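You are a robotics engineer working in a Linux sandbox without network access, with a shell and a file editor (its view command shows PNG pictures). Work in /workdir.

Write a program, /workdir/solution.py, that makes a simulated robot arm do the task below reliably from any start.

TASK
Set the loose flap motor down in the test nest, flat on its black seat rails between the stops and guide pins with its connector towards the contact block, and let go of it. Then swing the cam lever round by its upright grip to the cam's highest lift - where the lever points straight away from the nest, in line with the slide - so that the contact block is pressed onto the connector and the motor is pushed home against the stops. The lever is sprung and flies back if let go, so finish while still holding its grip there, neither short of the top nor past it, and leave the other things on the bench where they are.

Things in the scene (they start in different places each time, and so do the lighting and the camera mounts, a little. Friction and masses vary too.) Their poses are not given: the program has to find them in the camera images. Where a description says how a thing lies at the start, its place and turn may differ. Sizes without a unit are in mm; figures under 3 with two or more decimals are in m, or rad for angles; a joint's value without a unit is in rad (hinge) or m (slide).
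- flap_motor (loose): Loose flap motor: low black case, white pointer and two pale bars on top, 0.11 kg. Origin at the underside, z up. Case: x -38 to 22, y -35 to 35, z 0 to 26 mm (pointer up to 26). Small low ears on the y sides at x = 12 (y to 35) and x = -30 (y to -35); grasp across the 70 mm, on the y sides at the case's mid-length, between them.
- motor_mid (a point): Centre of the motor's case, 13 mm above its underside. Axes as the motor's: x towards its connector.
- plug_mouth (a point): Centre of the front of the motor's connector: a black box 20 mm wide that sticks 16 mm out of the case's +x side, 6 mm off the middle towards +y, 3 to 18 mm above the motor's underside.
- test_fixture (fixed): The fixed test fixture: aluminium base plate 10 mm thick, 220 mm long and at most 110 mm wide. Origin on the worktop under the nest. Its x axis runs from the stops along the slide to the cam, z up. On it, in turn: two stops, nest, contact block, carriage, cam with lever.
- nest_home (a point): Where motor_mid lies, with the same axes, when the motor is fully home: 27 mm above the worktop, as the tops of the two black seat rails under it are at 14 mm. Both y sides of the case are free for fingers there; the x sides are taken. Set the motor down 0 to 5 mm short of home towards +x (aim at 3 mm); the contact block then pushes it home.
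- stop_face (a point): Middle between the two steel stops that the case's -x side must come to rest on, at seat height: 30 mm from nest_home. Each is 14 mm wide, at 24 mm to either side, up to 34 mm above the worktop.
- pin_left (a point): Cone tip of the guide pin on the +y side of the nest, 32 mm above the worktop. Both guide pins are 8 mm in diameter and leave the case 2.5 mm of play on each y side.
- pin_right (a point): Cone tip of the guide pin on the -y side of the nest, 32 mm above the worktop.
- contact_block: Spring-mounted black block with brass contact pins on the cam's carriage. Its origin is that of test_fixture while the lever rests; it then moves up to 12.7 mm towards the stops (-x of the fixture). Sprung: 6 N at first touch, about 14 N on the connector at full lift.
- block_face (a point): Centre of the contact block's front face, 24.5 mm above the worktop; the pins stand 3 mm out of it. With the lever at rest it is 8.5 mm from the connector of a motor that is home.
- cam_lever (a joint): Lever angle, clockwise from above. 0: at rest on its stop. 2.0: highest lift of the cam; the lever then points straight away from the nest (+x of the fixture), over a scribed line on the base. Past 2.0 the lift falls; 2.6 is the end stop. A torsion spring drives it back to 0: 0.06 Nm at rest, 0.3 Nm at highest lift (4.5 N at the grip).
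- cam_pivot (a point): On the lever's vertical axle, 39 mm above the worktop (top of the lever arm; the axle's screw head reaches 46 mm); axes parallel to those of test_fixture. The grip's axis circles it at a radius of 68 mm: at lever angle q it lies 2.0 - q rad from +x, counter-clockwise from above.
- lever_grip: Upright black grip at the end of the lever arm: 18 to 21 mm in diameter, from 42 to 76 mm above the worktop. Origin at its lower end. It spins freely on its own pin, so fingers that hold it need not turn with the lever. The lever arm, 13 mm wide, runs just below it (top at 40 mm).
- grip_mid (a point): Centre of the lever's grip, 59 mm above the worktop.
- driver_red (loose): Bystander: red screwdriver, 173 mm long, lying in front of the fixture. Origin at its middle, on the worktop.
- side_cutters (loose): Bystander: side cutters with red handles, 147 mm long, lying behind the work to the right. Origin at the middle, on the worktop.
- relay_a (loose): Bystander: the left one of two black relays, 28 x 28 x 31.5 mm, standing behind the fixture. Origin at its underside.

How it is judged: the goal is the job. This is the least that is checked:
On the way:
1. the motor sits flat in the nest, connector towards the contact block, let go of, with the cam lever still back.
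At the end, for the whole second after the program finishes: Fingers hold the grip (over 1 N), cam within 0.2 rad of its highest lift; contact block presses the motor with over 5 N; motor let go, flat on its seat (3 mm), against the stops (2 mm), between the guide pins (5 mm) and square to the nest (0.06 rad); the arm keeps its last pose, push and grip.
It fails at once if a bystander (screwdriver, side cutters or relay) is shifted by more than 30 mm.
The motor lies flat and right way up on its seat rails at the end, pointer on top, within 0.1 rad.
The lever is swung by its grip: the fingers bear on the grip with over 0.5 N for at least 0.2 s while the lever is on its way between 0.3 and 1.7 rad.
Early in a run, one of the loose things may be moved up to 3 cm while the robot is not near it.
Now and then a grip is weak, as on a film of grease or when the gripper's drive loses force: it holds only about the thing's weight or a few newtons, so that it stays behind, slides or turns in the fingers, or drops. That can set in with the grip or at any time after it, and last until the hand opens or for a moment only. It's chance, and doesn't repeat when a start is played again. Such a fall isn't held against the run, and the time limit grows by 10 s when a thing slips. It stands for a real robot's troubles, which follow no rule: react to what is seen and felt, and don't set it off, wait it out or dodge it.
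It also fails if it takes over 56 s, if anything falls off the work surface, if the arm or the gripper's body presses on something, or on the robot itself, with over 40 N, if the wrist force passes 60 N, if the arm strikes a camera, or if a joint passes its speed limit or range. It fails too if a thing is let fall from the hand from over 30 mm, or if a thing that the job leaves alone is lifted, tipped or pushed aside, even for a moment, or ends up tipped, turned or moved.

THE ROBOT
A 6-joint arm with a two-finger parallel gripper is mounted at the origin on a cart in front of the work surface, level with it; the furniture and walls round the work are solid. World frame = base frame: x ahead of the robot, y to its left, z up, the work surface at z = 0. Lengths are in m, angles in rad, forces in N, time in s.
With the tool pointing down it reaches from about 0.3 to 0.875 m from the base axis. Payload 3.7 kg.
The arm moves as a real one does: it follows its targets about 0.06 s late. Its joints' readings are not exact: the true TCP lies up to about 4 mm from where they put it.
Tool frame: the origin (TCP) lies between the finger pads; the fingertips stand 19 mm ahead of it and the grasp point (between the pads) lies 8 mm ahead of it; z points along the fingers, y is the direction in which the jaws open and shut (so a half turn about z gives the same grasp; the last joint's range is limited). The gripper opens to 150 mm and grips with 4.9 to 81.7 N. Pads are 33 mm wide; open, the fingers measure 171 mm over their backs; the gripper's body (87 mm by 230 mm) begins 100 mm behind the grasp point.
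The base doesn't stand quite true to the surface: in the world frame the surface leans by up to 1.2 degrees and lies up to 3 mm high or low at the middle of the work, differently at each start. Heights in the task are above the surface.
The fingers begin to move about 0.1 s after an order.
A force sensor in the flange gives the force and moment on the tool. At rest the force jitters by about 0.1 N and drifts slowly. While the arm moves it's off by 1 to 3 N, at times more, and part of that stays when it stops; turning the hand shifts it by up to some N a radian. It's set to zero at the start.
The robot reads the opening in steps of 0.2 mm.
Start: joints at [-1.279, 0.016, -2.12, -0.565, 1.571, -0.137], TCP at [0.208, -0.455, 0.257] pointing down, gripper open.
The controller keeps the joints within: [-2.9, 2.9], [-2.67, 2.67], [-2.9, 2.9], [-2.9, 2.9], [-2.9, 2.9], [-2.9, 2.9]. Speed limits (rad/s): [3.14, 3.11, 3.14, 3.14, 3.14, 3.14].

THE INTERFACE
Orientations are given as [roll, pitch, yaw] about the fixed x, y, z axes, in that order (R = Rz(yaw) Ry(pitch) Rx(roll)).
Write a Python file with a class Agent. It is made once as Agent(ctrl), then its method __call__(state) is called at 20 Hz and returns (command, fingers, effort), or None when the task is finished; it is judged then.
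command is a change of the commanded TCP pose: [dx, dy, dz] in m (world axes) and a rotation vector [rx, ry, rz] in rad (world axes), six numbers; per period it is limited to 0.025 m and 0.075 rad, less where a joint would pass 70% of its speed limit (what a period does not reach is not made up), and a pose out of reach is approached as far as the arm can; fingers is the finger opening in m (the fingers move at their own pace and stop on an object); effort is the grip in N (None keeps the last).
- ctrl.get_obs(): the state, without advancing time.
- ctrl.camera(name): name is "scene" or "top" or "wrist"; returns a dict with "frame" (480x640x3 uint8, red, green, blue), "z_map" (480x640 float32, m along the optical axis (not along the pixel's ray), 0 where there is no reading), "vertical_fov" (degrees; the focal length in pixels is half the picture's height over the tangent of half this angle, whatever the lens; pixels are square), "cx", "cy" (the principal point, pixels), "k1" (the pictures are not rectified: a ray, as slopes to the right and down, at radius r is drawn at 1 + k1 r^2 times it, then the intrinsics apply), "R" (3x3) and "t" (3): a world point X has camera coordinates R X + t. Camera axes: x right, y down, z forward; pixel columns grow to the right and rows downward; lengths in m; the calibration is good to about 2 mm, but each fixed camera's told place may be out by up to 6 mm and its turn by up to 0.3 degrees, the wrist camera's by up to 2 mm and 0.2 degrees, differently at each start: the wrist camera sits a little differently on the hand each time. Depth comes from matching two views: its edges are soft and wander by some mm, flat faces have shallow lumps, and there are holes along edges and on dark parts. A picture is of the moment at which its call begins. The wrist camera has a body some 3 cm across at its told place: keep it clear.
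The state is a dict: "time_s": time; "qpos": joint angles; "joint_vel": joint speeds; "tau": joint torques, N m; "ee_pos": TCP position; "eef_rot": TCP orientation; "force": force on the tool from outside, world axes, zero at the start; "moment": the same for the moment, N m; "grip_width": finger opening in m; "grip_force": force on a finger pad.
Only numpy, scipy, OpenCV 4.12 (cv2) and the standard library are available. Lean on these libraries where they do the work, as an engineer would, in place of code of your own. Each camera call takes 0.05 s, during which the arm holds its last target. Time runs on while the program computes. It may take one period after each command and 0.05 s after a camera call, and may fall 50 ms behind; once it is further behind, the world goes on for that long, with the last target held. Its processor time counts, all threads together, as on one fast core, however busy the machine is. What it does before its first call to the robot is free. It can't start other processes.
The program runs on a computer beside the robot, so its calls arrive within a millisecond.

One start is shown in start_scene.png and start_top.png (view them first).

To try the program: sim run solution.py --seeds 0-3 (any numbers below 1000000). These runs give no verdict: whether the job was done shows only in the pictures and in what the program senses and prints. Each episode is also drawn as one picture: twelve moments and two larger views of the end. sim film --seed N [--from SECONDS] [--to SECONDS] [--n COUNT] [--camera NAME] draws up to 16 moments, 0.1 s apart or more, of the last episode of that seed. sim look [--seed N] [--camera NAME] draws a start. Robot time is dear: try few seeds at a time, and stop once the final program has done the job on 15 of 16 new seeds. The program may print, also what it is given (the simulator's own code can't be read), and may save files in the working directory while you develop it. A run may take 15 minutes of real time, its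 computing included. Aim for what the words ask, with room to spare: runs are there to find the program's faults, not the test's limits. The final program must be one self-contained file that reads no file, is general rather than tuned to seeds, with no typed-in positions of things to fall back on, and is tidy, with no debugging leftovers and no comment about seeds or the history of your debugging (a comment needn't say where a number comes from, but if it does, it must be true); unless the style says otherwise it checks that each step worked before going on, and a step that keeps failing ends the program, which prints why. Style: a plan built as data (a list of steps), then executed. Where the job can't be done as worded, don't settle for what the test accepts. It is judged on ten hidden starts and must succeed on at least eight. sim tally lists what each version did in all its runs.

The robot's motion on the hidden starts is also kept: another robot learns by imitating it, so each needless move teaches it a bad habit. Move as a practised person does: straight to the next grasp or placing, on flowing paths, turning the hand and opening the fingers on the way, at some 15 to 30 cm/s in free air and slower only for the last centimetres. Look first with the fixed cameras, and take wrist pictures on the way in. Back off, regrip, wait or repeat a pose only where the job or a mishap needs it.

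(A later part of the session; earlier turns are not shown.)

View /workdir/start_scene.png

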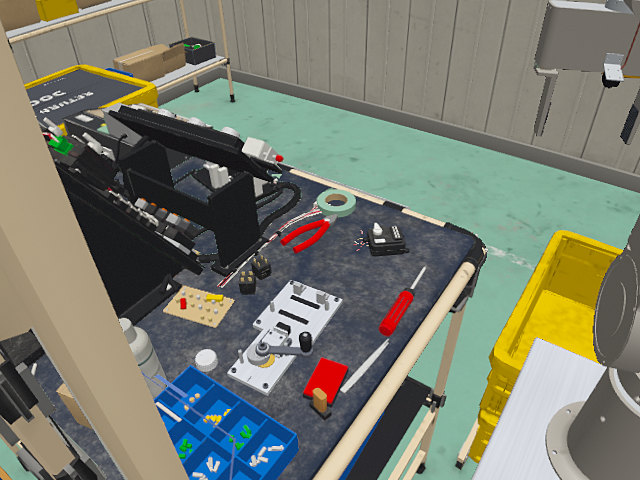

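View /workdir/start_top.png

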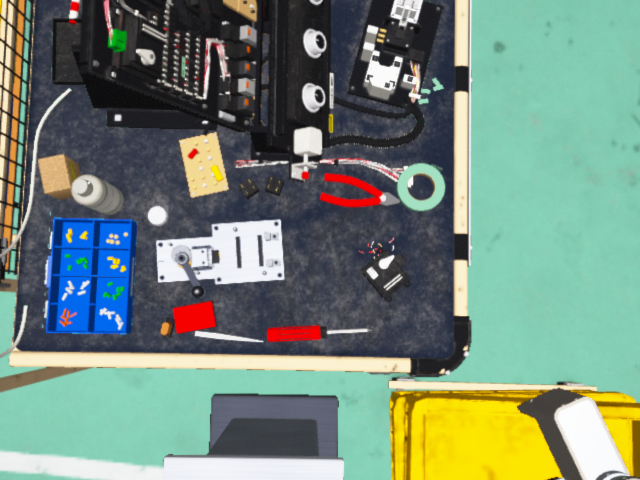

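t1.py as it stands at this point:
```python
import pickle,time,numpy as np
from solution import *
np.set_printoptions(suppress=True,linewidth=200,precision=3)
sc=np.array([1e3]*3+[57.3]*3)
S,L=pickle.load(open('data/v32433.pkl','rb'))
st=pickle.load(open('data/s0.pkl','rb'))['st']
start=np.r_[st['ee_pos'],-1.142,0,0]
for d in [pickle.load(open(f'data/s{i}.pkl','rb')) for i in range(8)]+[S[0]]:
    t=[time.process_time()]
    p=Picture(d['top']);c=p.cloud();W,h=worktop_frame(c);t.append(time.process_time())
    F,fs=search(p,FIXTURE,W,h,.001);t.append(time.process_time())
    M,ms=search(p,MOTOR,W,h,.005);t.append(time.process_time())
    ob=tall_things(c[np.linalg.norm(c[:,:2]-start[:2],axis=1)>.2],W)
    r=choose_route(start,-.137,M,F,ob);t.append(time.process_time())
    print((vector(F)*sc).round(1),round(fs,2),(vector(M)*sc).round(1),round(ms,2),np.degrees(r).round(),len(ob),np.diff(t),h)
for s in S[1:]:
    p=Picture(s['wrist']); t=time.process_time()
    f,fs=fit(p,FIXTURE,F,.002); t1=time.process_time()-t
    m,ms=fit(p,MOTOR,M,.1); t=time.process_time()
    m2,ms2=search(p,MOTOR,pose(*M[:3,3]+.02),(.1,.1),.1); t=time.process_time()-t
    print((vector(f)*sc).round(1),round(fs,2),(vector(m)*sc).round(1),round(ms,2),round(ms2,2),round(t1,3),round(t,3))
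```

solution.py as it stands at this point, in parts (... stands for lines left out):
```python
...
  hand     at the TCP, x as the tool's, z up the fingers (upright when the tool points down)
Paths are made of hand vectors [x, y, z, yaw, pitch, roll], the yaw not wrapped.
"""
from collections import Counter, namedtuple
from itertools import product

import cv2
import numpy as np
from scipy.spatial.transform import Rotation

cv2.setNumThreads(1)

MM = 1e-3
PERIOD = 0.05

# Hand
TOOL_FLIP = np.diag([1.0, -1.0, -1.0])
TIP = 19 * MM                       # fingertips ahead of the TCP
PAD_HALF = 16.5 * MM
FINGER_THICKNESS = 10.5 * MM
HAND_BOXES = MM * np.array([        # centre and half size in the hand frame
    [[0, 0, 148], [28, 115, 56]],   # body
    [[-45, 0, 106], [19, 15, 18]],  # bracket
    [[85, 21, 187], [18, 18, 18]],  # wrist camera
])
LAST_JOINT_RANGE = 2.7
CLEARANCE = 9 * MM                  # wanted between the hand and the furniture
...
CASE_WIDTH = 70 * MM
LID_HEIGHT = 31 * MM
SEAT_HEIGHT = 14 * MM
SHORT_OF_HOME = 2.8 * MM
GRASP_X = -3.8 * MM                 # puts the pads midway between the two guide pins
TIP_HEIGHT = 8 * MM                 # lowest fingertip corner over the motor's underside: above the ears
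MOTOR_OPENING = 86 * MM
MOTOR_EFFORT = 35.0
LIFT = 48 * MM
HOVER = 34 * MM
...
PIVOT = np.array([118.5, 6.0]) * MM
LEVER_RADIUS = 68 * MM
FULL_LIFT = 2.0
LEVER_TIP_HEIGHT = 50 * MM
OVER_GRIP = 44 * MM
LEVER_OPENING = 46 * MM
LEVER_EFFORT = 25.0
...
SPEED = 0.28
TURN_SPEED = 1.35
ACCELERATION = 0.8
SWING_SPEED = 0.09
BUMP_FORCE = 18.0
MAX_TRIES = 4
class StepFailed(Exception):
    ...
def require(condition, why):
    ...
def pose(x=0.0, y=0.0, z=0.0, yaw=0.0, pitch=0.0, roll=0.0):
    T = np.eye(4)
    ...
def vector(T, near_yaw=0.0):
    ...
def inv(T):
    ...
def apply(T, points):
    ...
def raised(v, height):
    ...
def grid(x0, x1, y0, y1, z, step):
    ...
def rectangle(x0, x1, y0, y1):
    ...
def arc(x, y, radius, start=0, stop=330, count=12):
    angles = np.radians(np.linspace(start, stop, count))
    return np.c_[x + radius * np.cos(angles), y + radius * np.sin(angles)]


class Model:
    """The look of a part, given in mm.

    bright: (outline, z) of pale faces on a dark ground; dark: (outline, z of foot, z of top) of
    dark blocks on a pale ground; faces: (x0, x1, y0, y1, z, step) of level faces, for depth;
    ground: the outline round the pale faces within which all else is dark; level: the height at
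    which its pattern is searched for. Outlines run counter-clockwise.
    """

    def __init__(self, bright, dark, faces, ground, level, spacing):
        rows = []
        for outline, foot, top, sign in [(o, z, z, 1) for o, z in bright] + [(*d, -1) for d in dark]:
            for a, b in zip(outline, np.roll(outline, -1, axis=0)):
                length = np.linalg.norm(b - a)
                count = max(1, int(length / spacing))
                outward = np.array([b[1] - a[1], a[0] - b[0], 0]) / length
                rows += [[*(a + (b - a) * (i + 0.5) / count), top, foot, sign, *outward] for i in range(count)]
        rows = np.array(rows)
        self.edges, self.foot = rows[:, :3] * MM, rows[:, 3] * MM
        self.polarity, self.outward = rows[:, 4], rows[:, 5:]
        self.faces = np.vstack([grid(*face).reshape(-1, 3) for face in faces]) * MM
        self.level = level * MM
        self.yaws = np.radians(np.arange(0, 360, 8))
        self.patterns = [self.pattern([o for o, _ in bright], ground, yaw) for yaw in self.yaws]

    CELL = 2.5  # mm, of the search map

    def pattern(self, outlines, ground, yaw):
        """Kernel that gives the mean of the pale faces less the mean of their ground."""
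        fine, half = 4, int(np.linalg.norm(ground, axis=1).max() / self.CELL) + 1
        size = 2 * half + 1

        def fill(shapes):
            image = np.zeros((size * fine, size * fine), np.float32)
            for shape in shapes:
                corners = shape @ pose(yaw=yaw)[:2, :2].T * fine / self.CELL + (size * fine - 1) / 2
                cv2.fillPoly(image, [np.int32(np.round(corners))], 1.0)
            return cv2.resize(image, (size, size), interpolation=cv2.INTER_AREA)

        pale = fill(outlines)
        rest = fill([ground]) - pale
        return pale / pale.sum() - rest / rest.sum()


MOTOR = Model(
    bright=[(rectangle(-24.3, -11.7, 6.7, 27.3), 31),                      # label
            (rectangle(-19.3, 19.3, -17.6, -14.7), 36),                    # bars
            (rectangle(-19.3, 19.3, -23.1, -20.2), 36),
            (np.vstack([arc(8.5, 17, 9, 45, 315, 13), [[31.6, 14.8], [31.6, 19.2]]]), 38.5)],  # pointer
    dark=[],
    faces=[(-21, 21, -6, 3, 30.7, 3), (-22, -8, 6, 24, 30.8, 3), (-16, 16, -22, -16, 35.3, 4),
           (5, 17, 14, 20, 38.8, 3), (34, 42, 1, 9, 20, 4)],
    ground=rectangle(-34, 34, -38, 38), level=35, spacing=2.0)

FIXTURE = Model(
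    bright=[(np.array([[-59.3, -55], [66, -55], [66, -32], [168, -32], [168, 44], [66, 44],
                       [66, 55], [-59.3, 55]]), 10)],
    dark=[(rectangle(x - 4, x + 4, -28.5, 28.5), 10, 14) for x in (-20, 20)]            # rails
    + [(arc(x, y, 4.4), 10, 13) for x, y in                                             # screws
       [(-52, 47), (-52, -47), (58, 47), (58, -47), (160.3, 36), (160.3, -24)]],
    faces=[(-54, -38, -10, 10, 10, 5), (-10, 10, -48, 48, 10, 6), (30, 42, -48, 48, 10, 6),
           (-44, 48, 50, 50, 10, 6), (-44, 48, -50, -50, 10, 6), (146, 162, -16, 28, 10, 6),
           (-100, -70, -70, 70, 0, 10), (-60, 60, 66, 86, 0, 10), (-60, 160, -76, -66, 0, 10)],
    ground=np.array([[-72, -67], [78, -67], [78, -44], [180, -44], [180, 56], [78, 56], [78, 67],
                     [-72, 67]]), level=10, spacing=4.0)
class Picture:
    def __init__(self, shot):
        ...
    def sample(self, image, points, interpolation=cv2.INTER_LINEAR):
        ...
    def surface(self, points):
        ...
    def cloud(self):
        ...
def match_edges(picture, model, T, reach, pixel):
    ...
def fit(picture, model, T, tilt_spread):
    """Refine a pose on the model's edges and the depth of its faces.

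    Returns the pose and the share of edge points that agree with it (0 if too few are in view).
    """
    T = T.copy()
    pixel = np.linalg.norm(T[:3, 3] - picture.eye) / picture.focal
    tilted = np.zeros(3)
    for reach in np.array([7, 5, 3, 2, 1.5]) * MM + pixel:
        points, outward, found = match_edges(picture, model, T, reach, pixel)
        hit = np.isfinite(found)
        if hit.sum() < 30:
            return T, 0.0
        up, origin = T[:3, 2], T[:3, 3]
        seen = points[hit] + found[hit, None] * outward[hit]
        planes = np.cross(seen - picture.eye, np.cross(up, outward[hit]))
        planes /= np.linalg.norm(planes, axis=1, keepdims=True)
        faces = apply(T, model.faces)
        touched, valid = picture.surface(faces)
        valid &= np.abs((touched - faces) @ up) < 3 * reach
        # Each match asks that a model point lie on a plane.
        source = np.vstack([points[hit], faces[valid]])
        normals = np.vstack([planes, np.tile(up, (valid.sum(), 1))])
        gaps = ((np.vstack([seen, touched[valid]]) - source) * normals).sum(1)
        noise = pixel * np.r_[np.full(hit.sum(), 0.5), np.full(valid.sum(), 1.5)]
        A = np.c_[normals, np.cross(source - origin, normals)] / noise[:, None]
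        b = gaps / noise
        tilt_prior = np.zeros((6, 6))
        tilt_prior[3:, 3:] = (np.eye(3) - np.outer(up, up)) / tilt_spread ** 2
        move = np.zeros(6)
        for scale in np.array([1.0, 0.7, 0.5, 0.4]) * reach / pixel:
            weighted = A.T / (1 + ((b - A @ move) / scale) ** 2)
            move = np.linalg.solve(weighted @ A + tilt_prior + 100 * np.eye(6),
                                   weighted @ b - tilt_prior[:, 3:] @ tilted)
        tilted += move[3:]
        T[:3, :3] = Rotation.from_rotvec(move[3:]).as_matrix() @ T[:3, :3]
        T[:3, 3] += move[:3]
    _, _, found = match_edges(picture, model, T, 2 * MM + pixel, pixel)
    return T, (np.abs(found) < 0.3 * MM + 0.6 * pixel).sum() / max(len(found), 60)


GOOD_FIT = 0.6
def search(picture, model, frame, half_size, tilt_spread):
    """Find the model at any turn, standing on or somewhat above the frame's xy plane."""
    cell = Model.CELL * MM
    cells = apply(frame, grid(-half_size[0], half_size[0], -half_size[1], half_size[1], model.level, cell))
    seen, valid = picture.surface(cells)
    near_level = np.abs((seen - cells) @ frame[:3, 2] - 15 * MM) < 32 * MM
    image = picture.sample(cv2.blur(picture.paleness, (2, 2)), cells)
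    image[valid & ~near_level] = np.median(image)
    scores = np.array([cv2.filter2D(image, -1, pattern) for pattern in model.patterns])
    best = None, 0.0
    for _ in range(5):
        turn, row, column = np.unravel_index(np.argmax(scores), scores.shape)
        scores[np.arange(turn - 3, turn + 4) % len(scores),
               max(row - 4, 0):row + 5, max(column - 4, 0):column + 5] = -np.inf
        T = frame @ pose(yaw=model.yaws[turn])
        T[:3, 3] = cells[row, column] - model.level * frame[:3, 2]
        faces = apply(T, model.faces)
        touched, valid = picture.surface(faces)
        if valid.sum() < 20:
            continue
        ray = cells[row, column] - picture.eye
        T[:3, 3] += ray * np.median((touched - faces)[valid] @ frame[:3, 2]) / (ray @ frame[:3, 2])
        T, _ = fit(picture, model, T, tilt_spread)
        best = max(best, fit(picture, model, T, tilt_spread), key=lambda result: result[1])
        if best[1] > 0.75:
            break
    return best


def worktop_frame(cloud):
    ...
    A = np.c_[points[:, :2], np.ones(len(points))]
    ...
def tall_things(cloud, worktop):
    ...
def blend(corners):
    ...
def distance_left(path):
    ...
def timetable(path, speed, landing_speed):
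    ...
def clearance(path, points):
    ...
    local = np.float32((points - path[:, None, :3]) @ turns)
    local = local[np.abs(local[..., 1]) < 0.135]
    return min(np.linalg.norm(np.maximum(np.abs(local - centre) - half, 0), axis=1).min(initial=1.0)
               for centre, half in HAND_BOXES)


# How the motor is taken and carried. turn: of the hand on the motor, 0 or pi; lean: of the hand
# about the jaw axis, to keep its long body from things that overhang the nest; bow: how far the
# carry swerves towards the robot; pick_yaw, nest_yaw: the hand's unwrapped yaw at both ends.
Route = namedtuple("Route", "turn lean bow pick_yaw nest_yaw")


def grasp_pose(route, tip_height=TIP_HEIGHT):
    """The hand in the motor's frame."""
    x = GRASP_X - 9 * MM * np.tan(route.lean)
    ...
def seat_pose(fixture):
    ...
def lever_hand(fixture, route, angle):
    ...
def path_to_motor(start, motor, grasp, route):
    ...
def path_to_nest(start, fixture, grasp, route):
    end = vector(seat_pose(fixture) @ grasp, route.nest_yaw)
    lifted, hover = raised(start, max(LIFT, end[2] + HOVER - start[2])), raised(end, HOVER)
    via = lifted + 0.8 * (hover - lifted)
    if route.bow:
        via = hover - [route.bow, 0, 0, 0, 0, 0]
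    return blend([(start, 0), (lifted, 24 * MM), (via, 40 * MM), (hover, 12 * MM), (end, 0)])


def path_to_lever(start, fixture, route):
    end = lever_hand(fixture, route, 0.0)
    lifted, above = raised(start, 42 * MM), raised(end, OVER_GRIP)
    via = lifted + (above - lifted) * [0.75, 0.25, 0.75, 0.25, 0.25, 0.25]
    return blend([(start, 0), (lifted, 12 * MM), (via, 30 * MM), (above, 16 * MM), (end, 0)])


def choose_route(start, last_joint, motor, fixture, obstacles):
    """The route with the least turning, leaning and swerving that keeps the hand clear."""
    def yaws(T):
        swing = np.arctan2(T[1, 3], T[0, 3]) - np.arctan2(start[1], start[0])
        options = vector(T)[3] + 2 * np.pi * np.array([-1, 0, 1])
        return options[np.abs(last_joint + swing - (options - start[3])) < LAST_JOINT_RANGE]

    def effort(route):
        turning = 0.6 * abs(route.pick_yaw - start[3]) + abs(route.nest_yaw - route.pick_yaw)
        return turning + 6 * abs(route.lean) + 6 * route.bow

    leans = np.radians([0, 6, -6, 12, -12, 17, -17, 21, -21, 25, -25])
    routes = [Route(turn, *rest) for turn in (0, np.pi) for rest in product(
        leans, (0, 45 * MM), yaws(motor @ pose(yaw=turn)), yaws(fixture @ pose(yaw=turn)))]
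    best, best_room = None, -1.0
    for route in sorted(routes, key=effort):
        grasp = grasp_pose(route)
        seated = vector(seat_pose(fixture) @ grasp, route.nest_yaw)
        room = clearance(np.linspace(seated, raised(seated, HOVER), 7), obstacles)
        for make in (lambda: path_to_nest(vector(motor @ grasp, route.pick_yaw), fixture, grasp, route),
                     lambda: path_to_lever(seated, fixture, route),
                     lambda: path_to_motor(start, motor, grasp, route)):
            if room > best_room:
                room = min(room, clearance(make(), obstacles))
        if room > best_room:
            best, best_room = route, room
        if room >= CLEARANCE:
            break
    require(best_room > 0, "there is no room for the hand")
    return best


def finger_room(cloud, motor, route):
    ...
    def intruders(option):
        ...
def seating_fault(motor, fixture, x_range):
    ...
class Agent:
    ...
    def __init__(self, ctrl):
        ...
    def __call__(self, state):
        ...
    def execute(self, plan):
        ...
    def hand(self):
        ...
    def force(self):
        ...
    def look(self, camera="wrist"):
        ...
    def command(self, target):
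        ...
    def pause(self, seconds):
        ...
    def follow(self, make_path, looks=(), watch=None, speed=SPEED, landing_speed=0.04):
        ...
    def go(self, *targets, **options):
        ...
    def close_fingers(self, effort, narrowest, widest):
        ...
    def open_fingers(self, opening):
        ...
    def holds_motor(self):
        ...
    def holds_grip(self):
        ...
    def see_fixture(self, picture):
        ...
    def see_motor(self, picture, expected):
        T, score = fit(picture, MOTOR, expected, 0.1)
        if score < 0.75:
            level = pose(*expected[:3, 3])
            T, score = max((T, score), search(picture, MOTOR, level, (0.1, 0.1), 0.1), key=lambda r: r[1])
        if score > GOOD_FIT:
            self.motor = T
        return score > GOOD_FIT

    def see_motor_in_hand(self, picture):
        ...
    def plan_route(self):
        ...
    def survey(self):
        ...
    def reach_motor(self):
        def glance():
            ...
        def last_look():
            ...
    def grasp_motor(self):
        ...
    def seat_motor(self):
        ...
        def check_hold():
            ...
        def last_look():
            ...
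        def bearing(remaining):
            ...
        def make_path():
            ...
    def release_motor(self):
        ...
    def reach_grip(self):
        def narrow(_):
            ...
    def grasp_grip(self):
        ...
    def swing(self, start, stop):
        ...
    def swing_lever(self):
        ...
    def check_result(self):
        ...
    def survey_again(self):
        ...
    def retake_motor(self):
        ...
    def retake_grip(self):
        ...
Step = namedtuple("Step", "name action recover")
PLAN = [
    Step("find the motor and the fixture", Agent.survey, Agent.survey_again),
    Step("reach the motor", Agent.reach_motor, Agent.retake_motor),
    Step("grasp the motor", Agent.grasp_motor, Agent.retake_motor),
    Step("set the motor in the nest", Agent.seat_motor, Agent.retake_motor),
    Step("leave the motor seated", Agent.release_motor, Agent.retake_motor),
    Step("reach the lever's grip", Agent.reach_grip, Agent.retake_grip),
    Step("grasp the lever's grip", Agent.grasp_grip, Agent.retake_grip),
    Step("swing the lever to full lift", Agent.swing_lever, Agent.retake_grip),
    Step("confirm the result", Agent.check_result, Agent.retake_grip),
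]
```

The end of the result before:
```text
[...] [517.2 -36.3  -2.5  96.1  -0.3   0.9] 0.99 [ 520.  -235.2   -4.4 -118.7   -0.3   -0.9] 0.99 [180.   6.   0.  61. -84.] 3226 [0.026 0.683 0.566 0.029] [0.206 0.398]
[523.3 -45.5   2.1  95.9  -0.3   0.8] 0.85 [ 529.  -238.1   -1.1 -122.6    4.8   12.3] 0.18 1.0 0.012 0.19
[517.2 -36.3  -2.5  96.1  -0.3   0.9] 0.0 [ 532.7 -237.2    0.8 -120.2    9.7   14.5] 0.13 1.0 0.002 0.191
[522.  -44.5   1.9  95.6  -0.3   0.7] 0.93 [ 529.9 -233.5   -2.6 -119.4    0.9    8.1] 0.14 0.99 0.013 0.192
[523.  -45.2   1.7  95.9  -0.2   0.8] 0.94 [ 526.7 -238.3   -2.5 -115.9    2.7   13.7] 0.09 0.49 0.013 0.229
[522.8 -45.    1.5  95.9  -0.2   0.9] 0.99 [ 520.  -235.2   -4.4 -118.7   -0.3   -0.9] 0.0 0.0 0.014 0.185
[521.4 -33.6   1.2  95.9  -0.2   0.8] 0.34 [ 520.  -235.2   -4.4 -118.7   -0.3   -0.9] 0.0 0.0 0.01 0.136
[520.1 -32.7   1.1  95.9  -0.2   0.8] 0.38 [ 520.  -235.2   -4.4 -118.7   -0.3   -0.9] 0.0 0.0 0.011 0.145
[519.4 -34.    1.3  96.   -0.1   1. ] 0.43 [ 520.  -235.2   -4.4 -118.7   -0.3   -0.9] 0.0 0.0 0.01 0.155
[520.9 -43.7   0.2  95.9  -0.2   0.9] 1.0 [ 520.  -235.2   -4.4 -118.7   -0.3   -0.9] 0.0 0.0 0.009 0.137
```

```bash
cd /workdir; python3 - <<'E'
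s=open('solution.py').read()
def rep(a,b):
    global s
    assert s.count(a)==1,a
    s=s.replace(a,b)
rep('''which its pattern is searched for. Outlines run counter-clockwise.''','''which its pattern is searched for; cell: the grain of that search; reach: how far off a guess
    may be for its edges still to be told apart. Outlines run counter-clockwise.''')
rep("ground, level, spacing):","ground, level, cell, reach):")
rep("int(length / spacing))","int(length / (0.8 * cell)))")
rep('''        self.level = level * MM
        self.yaws = np.radians(np.arange(0, 360, 8))
        self.patterns = [self.pattern([o for o, _ in bright], ground, yaw) for yaw in self.yaws]

    CELL = 2.5  # mm, of the search map

    def pattern(self, outlines, ground, yaw):''','''        self.level, self.cell, self.reach = level * MM, cell * MM, reach * MM
        self.yaws = np.radians(np.arange(0, 360, 5))
        self.patterns = np.array([self.pattern([o for o, _ in bright], ground, cell, yaw) for yaw in self.yaws])

    @staticmethod
    def pattern(outlines, ground, cell, yaw):''')
s=s.replace("self.CELL","cell")
rep("level=35, spacing=2.0","level=35, cell=2.5, reach=6")
rep("level=10, spacing=4.0","level=10, cell=5, reach=18")
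rep("for reach in np.array([7, 5, 3, 2, 1.5]) * MM + pixel:","for reach in np.geomspace(model.reach, 1.5 * MM, 6) + pixel:")
a=s.index("    cell = Model.CELL"); b=s.index("        faces = apply(T, model.faces)\n        touched, valid = picture.surface(faces)\n        if valid")
s=s[:a]+'''    cells = apply(frame, grid(-half_size[0], half_size[0], -half_size[1], half_size[1], model.level, model.cell))
    seen, valid = picture.surface(cells)
    rise = (seen - cells) @ frame[:3, 2]
    at_level = valid & (rise > -0.45 * model.level) & (rise < 45 * MM)
    core = int(35 * MM / model.cell) | 1
    places = np.argwhere(cv2.blur(np.float32(at_level), (core, core)) > 0.8)
    image = picture.sample(cv2.blur(picture.paleness, (2, 2)), cells)
    image[rise > 45 * MM] = np.median(image)
    size = model.patterns.shape[1]
    windows = sliding_window_view(np.pad(image, size // 2, mode="median"), (size, size))
    scores = np.tensordot(windows[places[:, 0], places[:, 1]], model.patterns, axes=((1, 2), (1, 2)))
    best = None, 0.0
    for _ in range(5 if len(places) else 0):
        place, turn = np.unravel_index(np.argmax(scores), scores.shape)
        row, column = places[place]
        scores[np.ix_(np.abs(places - places[place]).max(1) < 4,
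                      np.arange(turn - 4, turn + 5) % len(model.yaws))] = -np.inf
        T = frame @ pose(yaw=model.yaws[turn])
        T[:3, 3] = cells[row, column] - model.level * frame[:3, 2]
'''+s[b:]
rep('''        T, _ = fit(picture, model, T, tilt_spread)
        best = max(best, fit(picture, model, T, tilt_spread), key=lambda result: result[1])
''','''        T, score = fit(picture, model, T, tilt_spread)
        if 0.15 < score < 0.9:
            T, score = fit(picture, model, T, tilt_spread)
        best = max(best, (T, score), key=lambda result: result[1])
''')
rep("import numpy as np\n","import numpy as np\nfrom numpy.lib.stride_tricks import sliding_window_view\n")
open('solution.py','w').write(s)
s=open('t1.py').read()
s=s.replace("len(ob),np.diff(t),h)","np.diff(t));g=grasp_pose(r);print('   room',[round(1e3*clearance(q,ob),1) for q in (path_to_motor(start,M,g,r),path_to_nest(vector(M@g,r.pick_yaw),F,g,r),path_to_lever(vector(seat_pose(F)@g,r.nest_yaw),F,r))],r.bow)")
s=s.replace("(vector(m)*sc).round(1),round(ms,2),","(vector(m2)*sc).round(1) if ms2 else 0,")
open('t1.py','w').write(s)
E
OMP_NUM_THREADS=1 OPENBLAS_NUM_THREADS=1 python3 t1.py
```

```text
[516.1 -83.   -4.   91.8  -0.1  -1.3] 0.99 [ 526.6 -281.7   -6.2  136.7    0.8   -1. ] 1.0 [180.  25.   3. -43. -88.] [0.027 0.153 0.028 0.054]
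   room [np.float64(1000.0), np.float64(12.6), np.float64(9.2)] 0.045
[496.7 -78.6  -0.8  86.   -1.   -0.3] 1.0 [ 440.3 -279.9   -3.2   91.8   -0.9   -0.4] 1.0 [180. -12.   0. -88. -94.] [0.02  0.033 0.025 0.023]
   room [np.float64(1000.0), np.float64(18.3), np.float64(15.8)] 0
[508.3 -47.9   3.7  91.4  -0.7   0.1] 0.82 [ 485.  -294.    -1.   150.6   -0.4   -0.6] 1.0 [180.  12.   3. -29. -89.] [0.021 0.046 0.028 0.022]
   room [np.float64(1000.0), np.float64(13.0), np.float64(12.0)] 0.045
[517.2 -36.3  -2.5  96.1  -0.3   0.9] 0.99 [ 520.  -235.2   -4.4 -118.7   -0.3   -0.9] 0.99 [180.   6.   0.  61. -84.] [0.021 0.144 0.026 0.024]
   room [np.float64(102.7), np.float64(11.7), np.float64(11.0)] 0
[526.4 -28.4  -0.9  83.9   0.1   0.7] 0.97 [ 470.8 -283.2   -1.1   72.7    0.2    0.6] 1.0 [ 180.   12.    3. -107.  -96.] [0.022 0.033 0.021 0.025]
   room [np.float64(1000.0), np.float64(12.3), np.float64(13.6)] 0.045
[500.7 -16.3   5.7  88.5  -0.1   0.6] 0.99 [ 541.3 -186.7    5.7  127.7   -0.5    0.3] 1.0 [180.  25.   3. -52. -92.] [0.016 0.066 0.027 0.116]
   room [np.float64(11.5), np.float64(6.0), np.float64(59.9)] 0.045
[510.  -82.4  -2.4  86.8  -1.1  -0.1] 0.99 [ 530.8 -237.9   -5.7  -10.3    0.     1.1] 1.0 [  0. -17.   0. -10.  87.] [0.022 0.031 0.028 0.032]
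   room [np.float64(1000.0), np.float64(22.6), np.float64(9.8)] 0
[505.7 -68.6  -0.7  89.4  -0.9  -0.7] 0.99 [ 469.1 -299.2   -5.3   -0.7   -0.8    1. ] 1.0 [ 0. 25.  3. -1. 89.] [0.021 0.036 0.026 0.07 ]
   room [np.float64(1000.0), np.float64(12.7), np.float64(13.7)] 0.045
[517.2 -36.3  -2.5  96.1  -0.3   0.9] 0.99 [ 520.  -235.2   -4.4 -118.7   -0.3   -0.9] 0.99 [180.   6.   0.  61. -84.] [0.021 0.033 0.025 0.025]
   room [np.float64(102.7), np.float64(11.7), np.float64(11.0)] 0
[523.3 -45.5   2.   95.9  -0.3   0.8] 0.85 0 0.0 0.013 0.004
[517.2 -36.3  -2.5  96.1  -0.3   0.9] 0.0 0 0.0 0.003 0.004
[522.  -44.5   1.9  95.6  -0.3   0.7] 0.95 0 0.0 0.019 0.004
[523.  -45.2   1.7  95.9  -0.2   0.8] 0.94 0 0.0 0.016 0.003
[522.8 -45.    1.5  95.9  -0.2   0.9] 0.99 0 0.0 0.017 0.005
[522.6 -44.9   1.2  95.9  -0.1   0.8] 1.0 0 0.0 0.02 0.003
[521.3 -44.2   1.   95.9  -0.1   0.8] 1.0 0 0.0 0.015 0.003
[520.7 -45.6   1.3  95.9  -0.    1. ] 1.0 0 0.0 0.016 0.003
[520.9 -43.7   0.2  95.9  -0.2   0.9] 1.0 0 0.0 0.012 0.003
```

```bash
cd /workdir; python3 - <<'E'
s=open('solution.py').read()
def rep(a,b):
    global s
    assert s.count(a)==1,a
    s=s.replace(a,b)
rep('''    via = lifted + 0.8 * (hover - lifted)
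    if route.bow:
        via = hover - [route.bow, 0, 0, 0, 0, 0]
    return blend([(start, 0), (lifted, 24 * MM), (via, 40 * MM), (hover, 12 * MM), (end, 0)])''',
'''    share, swerve = route.bow
    via = lifted + share * (hover - lifted) - [swerve, 0, 0, 0, 0, 0]
    return blend([(start, 0), (lifted, 24 * MM), (via, 80 * MM), (hover, 12 * MM), (end, 0)])''')
rep("6 * route.bow","10 * route.bow[1]")
rep("leans, (0, 45 * MM), yaws","leans, bows, yaws")
rep("    routes = [Route","    bows = [(0.5, 0.0)] + list(product((0.5, 0.75, 0.95), (35 * MM, 65 * MM)))\n    routes = [Route")
rep("bow: how far the\n# carry swerves towards the robot;","bow: at what share\n# of the way, and how far, the carry swerves towards the robot;\n#")
rep('''    via = lifted + (above - lifted) * [0.75, 0.25, 0.75, 0.25, 0.25, 0.25]''','''    via = lifted + (above - lifted) * [0.75, 0.2, 0.6, 0.2, 0.2, 0.2]''')
rep("level = pose(*expected[:3, 3])","level = pose(*expected[:3, 3] - [0, 0, 8 * MM])")
open('solution.py','w').write(s)
E
sed -i 's/pose(\*M\[:3,3\]+.02)/pose(*M[:3,3]+[.02,.02,-.008])/; s/np.degrees(r).round()/np.degrees([r.turn,r.lean,r.pick_yaw,r.nest_yaw]).round()/; s/round(1e3\*clearance(q,ob),1)/round(1e3*float(clearance(q,ob)),1)/' t1.py
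cat > t2.py <<'E'
import pickle,time,numpy as np
from solution import *
np.set_printoptions(suppress=True,linewidth=200,precision=3)
d=pickle.load(open('data/s0.pkl','rb'));st=d['st']
start=np.r_[st['ee_pos'],-1.142,0,0]
p=Picture(d['top']);c=p.cloud();W,h=worktop_frame(c)
ob=tall_things(c[np.linalg.norm(c[:,:2]-start[:2],axis=1)>.2],W)
rg=np.random.default_rng(0)
for i in range(40):
    F=pose(rg.uniform(.49,.53),rg.uniform(-.095,-.01),-.003,np.radians(rg.uniform(82,98)));M=pose(rg.uniform(.43,.545),rg.uniform(-.31,-.185),-.003,rg.uniform(-3.14,3.14))
    t=time.process_time()
    try:r=choose_route(start,-.137,M,F,ob)
    except StepFailed: print('FAIL',vector(F),vector(M));continue
    t=time.process_time()-t;g=grasp_pose(r);se=vector(seat_pose(F)@g,r.nest_yaw)
    print(vector(F)[[0,1,3]],vector(M)[[0,1,3]],np.degrees([r.turn,r.lean,r.pick_yaw,r.nest_yaw]).round(),r.bow,[round(1e3*float(clearance(q,ob)),1) for q in (path_to_motor(start,M,g,r),path_to_nest(vector(M@g,r.pick_yaw),F,g,r),path_to_lever(se,F,r))],round(t,2))
E
export OMP_NUM_THREADS=1 OPENBLAS_NUM_THREADS=1; python3 t1.py; python3 t2.py
```

```text
[516.1 -83.   -4.   91.8  -0.1  -1.3] 0.99 [ 526.6 -281.7   -6.2  136.7    0.8   -1. ] 1.0 [180. -25. -43. -88.] [0.037 0.136 0.037 0.083]
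   room [1000.0, 25.0, 9.4] (0.5, 0.0)
[496.7 -78.6  -0.8  86.   -1.   -0.3] 1.0 [ 440.3 -279.9   -3.2   91.8   -0.9   -0.4] 1.0 [180. -12. -88. -94.] [0.019 0.03  0.022 0.02 ]
   room [1000.0, 18.3, 16.1] (0.5, 0.0)
[508.3 -47.9   3.7  91.4  -0.7   0.1] 0.82 [ 485.  -294.    -1.   150.6   -0.4   -0.6] 1.0 [180.  12. -29. -89.] [0.02  0.039 0.025 0.032]
   room [1000.0, 11.9, 12.0] (0.95, 0.035)
[517.2 -36.3  -2.5  96.1  -0.3   0.9] 0.99 [ 520.  -235.2   -4.4 -118.7   -0.3   -0.9] 0.99 [180.   6.  61. -84.] [0.021 0.116 0.022 0.022]
   room [102.7, 11.7, 11.0] (0.5, 0.0)
[526.4 -28.4  -0.9  83.9   0.1   0.7] 0.97 [ 470.8 -283.2   -1.1   72.7    0.2    0.6] 1.0 [ 180.   12. -107.  -96.] [0.018 0.028 0.022 0.082]
   room [1000.0, 9.2, 13.5] (0.95, 0.065)
[500.7 -16.3   5.7  88.5  -0.1   0.6] 0.99 [ 541.3 -186.7    5.7  127.7   -0.5    0.3] 1.0 [180.   0. -52. -92.] [0.02  0.05  0.031 0.041]
   room [18.1, 9.0, 11.4] (0.5, 0.065)
[510.  -82.4  -2.4  86.8  -1.1  -0.1] 0.99 [ 530.8 -237.9   -5.7  -10.3    0.     1.1] 1.0 [  0. -17. -10.  87.] [0.034 0.045 0.036 0.066]
   room [1000.0, 22.6, 11.6] (0.5, 0.0)
[505.7 -68.6  -0.7  89.4  -0.9  -0.7] 0.99 [ 469.1 -299.2   -5.3   -0.7   -0.8    1. ] 1.0 [  0. -25.  -1.  89.] [0.021 0.036 0.031 0.14 ]
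   room [1000.0, 23.7, 9.9] (0.5, 0.0)
[517.2 -36.3  -2.5  96.1  -0.3   0.9] 0.99 [ 520.  -235.2   -4.4 -118.7   -0.3   -0.9] 0.99 [180.   6.  61. -84.] [0.021 0.036 0.03  0.03 ]
   room [102.7, 11.7, 11.0] (0.5, 0.0)
[523.3 -45.5   2.   95.9  -0.3   0.8] 0.85 [ 547.6 -254.3    1.5 -118.9   -1.1   -0.9] 1.0 0.014 0.014
[517.2 -36.3  -2.5  96.1  -0.3   0.9] 0.0 [ 547.5 -254.5    1.7 -118.9   -1.1   -0.8] 1.0 0.003 0.017
[522.  -44.5   1.9  95.6  -0.3   0.7] 0.95 [ 546.2 -253.2    1.6 -119.    -0.1   -1.3] 0.99 0.019 0.017
[523.  -45.2   1.7  95.9  -0.2   0.8] 0.94 [ 547.2 -253.6    1.4 -118.8    0.5   -2. ] 0.99 0.023 0.017
[522.8 -45.    1.5  95.9  -0.2   0.9] 0.99 0 0.0 0.024 0.004
[522.6 -44.9   1.2  95.9  -0.1   0.8] 1.0 0 0.0 0.03 0.004
[521.3 -44.2   1.   95.9  -0.1   0.8] 1.0 0 0.0 0.028 0.004
[520.7 -45.6   1.3  95.9  -0.    1. ] 1.0 0 0.0 0.025 0.005
[520.9 -43.7   0.2  95.9  -0.2   0.9] 1.0 0 0.0 0.024 0.005
[ 0.515 -0.072  1.443] [ 0.432 -0.208  2.592] [180. -25. -31. -97.] (0.5, 0.0) [1000.0, 28.1, 12.2] 0.13
[ 0.514 -0.033  1.583] [ 0.538 -0.208 -3.123] [180.   6.   1. -89.] (0.5, 0.035) [59.1, 15.7, 17.6] 0.05
[ 0.524 -0.092  1.635] [ 0.45  -0.202  0.26 ] [  0. -25.  15.  94.] (0.5, 0.0) [175.7, 22.1, 8.1] 0.45
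[ 0.502 -0.059  1.439] [ 0.444 -0.226  0.924] [ 180.  -25. -127.  -98.] (0.5, 0.0) [1000.0, 21.1, 12.6] 0.18
[ 0.515 -0.062  1.71 ] [ 0.543 -0.224  0.945] [ 180.   12. -126.  -82.] (0.95, 0.065) [68.7, 12.4, 14.0] 0.14
[ 0.518 -0.062  1.469] [ 0.513 -0.244 -1.192] [180.  25. 112. -96.] (0.5, 0.0) [202.8, 22.7, 16.0] 0.31
[ 0.509 -0.019  1.692] [ 0.471 -0.239 -1.119] [  0.   0. -64.  97.] (0.95, 0.035) [1000.0, 15.4, 27.7] 0.03
[ 0.514 -0.066  1.541] [ 0.532 -0.282  0.774] [ 180.   21. -136.  -92.] (0.95, 0.065) [111.9, 9.0, 11.9] 0.43
[ 0.493 -0.024  1.651] [ 0.458 -0.2   -2.772] [180.   0.  21. -85.] (0.5, 0.0) [80.5, 20.1, 20.1] 0.01
[ 0.503 -0.082  1.557] [ 0.522 -0.281 -2.813] [180. -21.  19. -91.] (0.5, 0.0) [67.3, 10.8, 11.2] 0.06
[ 0.506 -0.078  1.457] [ 0.497 -0.273  1.08 ] [ 180.  -17. -118.  -97.] (0.5, 0.0) [1000.0, 18.2, 9.0] 0.07
[ 0.498 -0.015  1.533] [ 0.442 -0.231  2.683] [180.   0. -26. -92.] (0.5, 0.035) [1000.0, 11.8, 15.8] 0.01
[ 0.508 -0.014  1.571] [ 0.479 -0.232  3.109] [180.   0.  -2. -90.] (0.5, 0.035) [113.5, 14.7, 21.1] 0.01
[ 0.528 -0.056  1.643] [ 0.487 -0.244  1.795] [180.  12. -77. -86.] (0.95, 0.065) [1000.0, 11.7, 13.0] 0.07
[ 0.507 -0.033  1.63 ] [ 0.537 -0.296  1.438] [180.   6. -98. -87.] (0.95, 0.065) [1000.0, 20.8, 23.0] 0.1
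[ 0.527 -0.013  1.435] [ 0.529 -0.187  2.871] [180.   6. -15. -98.] (0.5, 0.035) [33.9, 14.1, 21.4] 0.06
[ 0.496 -0.012  1.68 ] [ 0.525 -0.25  -1.681] [  0.   0. -96.  96.] (0.75, 0.035) [119.3, 9.8, 35.0] 0.02
[ 0.522 -0.016  1.505] [ 0.492 -0.255  2.707] [180.   0. -25. -94.] (0.95, 0.065) [1000.0, 9.4, 11.1] 0.04
[ 0.492 -0.033  1.603] [ 0.433 -0.22  -3.04 ] [180.   6.   6. -88.] (0.5, 0.0) [1000.0, 21.4, 21.1] 0.01
[ 0.52  -0.051  1.691] [ 0.438 -0.205 -2.721] [180.  12.  24. -83.] (0.5, 0.0) [1000.0, 23.6, 22.2] 0.03
[ 0.504 -0.058  1.701] [ 0.495 -0.278 -1.622] [  0.  12. -93.  97.] (0.95, 0.065) [1000.0, 15.5, 18.4] 0.06
[ 0.526 -0.076  1.466] [ 0.463 -0.237  0.34 ] [  0. -25.  19.  84.] (0.5, 0.0) [185.4, 27.3, 6.9] 0.33
[ 0.522 -0.047  1.512] [ 0.477 -0.208  0.794] [ 180.   17. -134.  -93.] (0.95, 0.065) [88.7, 15.5, 19.2] 0.14
[ 0.528 -0.064  1.585] [ 0.498 -0.204 -2.226] [180.  17.  52. -89.] (0.5, 0.0) [116.1, 14.5, 11.0] 0.08
[ 0.506 -0.018  1.443] [ 0.525 -0.258  2.071] [180.   6. -61. -97.] (0.75, 0.065) [1000.0, 10.0, 17.5] 0.05
[ 0.49  -0.064  1.453] [ 0.505 -0.276  1.273] [ 180.  -17. -107.  -97.] (0.5, 0.0) [1000.0, 13.9, 11.5] 0.08
[ 0.528 -0.084  1.673] [ 0.437 -0.262 -0.441] [  0.  25. -25.  96.] (0.95, 0.065) [1000.0, 9.8, 14.6] 0.26
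[ 0.51  -0.012  1.648] [ 0.466 -0.276  2.28 ] [180.   0. -49. -86.] (0.75, 0.035) [1000.0, 10.9, 30.7] 0.02
[ 0.525 -0.052  1.527] [ 0.544 -0.271 -1.993] [180.  17.  66. -92.] (0.5, 0.0) [149.6, 19.8, 16.6] 0.13
[ 0.525 -0.026  1.618] [ 0.54  -0.194  1.559] [180.  12. -91. -87.] (0.5, 0.065) [20.0, 2.7, 32.0] 0.46
[ 0.524 -0.074  1.471] [ 0.507 -0.221 -2.091] [   0.  -25. -120.   84.] (0.75, 0.035) [50.1, 5.8, 5.8] 0.49
[ 0.506 -0.018  1.588] [ 0.497 -0.286  0.163] [ 0.  0.  9. 91.] (0.95, 0.035) [1000.0, 12.2, 19.2] 0.02
[ 0.511 -0.087  1.705] [ 0.496 -0.309  1.712] [180.  25. -82. -82.] (0.95, 0.035) [1000.0, 17.0, 16.5] 0.1
[ 0.529 -0.045  1.52 ] [ 0.452 -0.226 -1.915] [180.  12.  70. -93.] (0.5, 0.0) [160.5, 14.8, 12.2] 0.05
[ 0.513 -0.044  1.7  ] [ 0.438 -0.248  1.533] [180.   6. -92. -83.] (0.95, 0.035) [1000.0, 13.7, 18.3] 0.04
[ 0.497 -0.062  1.449] [ 0.513 -0.299 -0.659] [  0. -21. -38.  83.] (0.5, 0.0) [1000.0, 15.7, 11.2] 0.04
[ 0.525 -0.055  1.686] [ 0.518 -0.196 -2.34 ] [180.  12.  46. -83.] (0.5, 0.0) [78.1, 19.9, 17.9] 0.03
[ 0.493 -0.089  1.674] [ 0.503 -0.248 -2.113] [180.  21.  59. -84.] (0.5, 0.0) [160.2, 12.4, 9.9] 0.07
[ 0.517 -0.068  1.63 ] [ 0.483 -0.247  1.819] [180.  17. -76. -87.] (0.95, 0.065) [1000.0, 11.3, 11.2] 0.08
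[ 0.494 -0.046  1.486] [ 0.523 -0.249  3.069] [180.  17.  -4. -95.] (0.5, 0.0) [1000.0, 12.5, 18.8] 0.03
```

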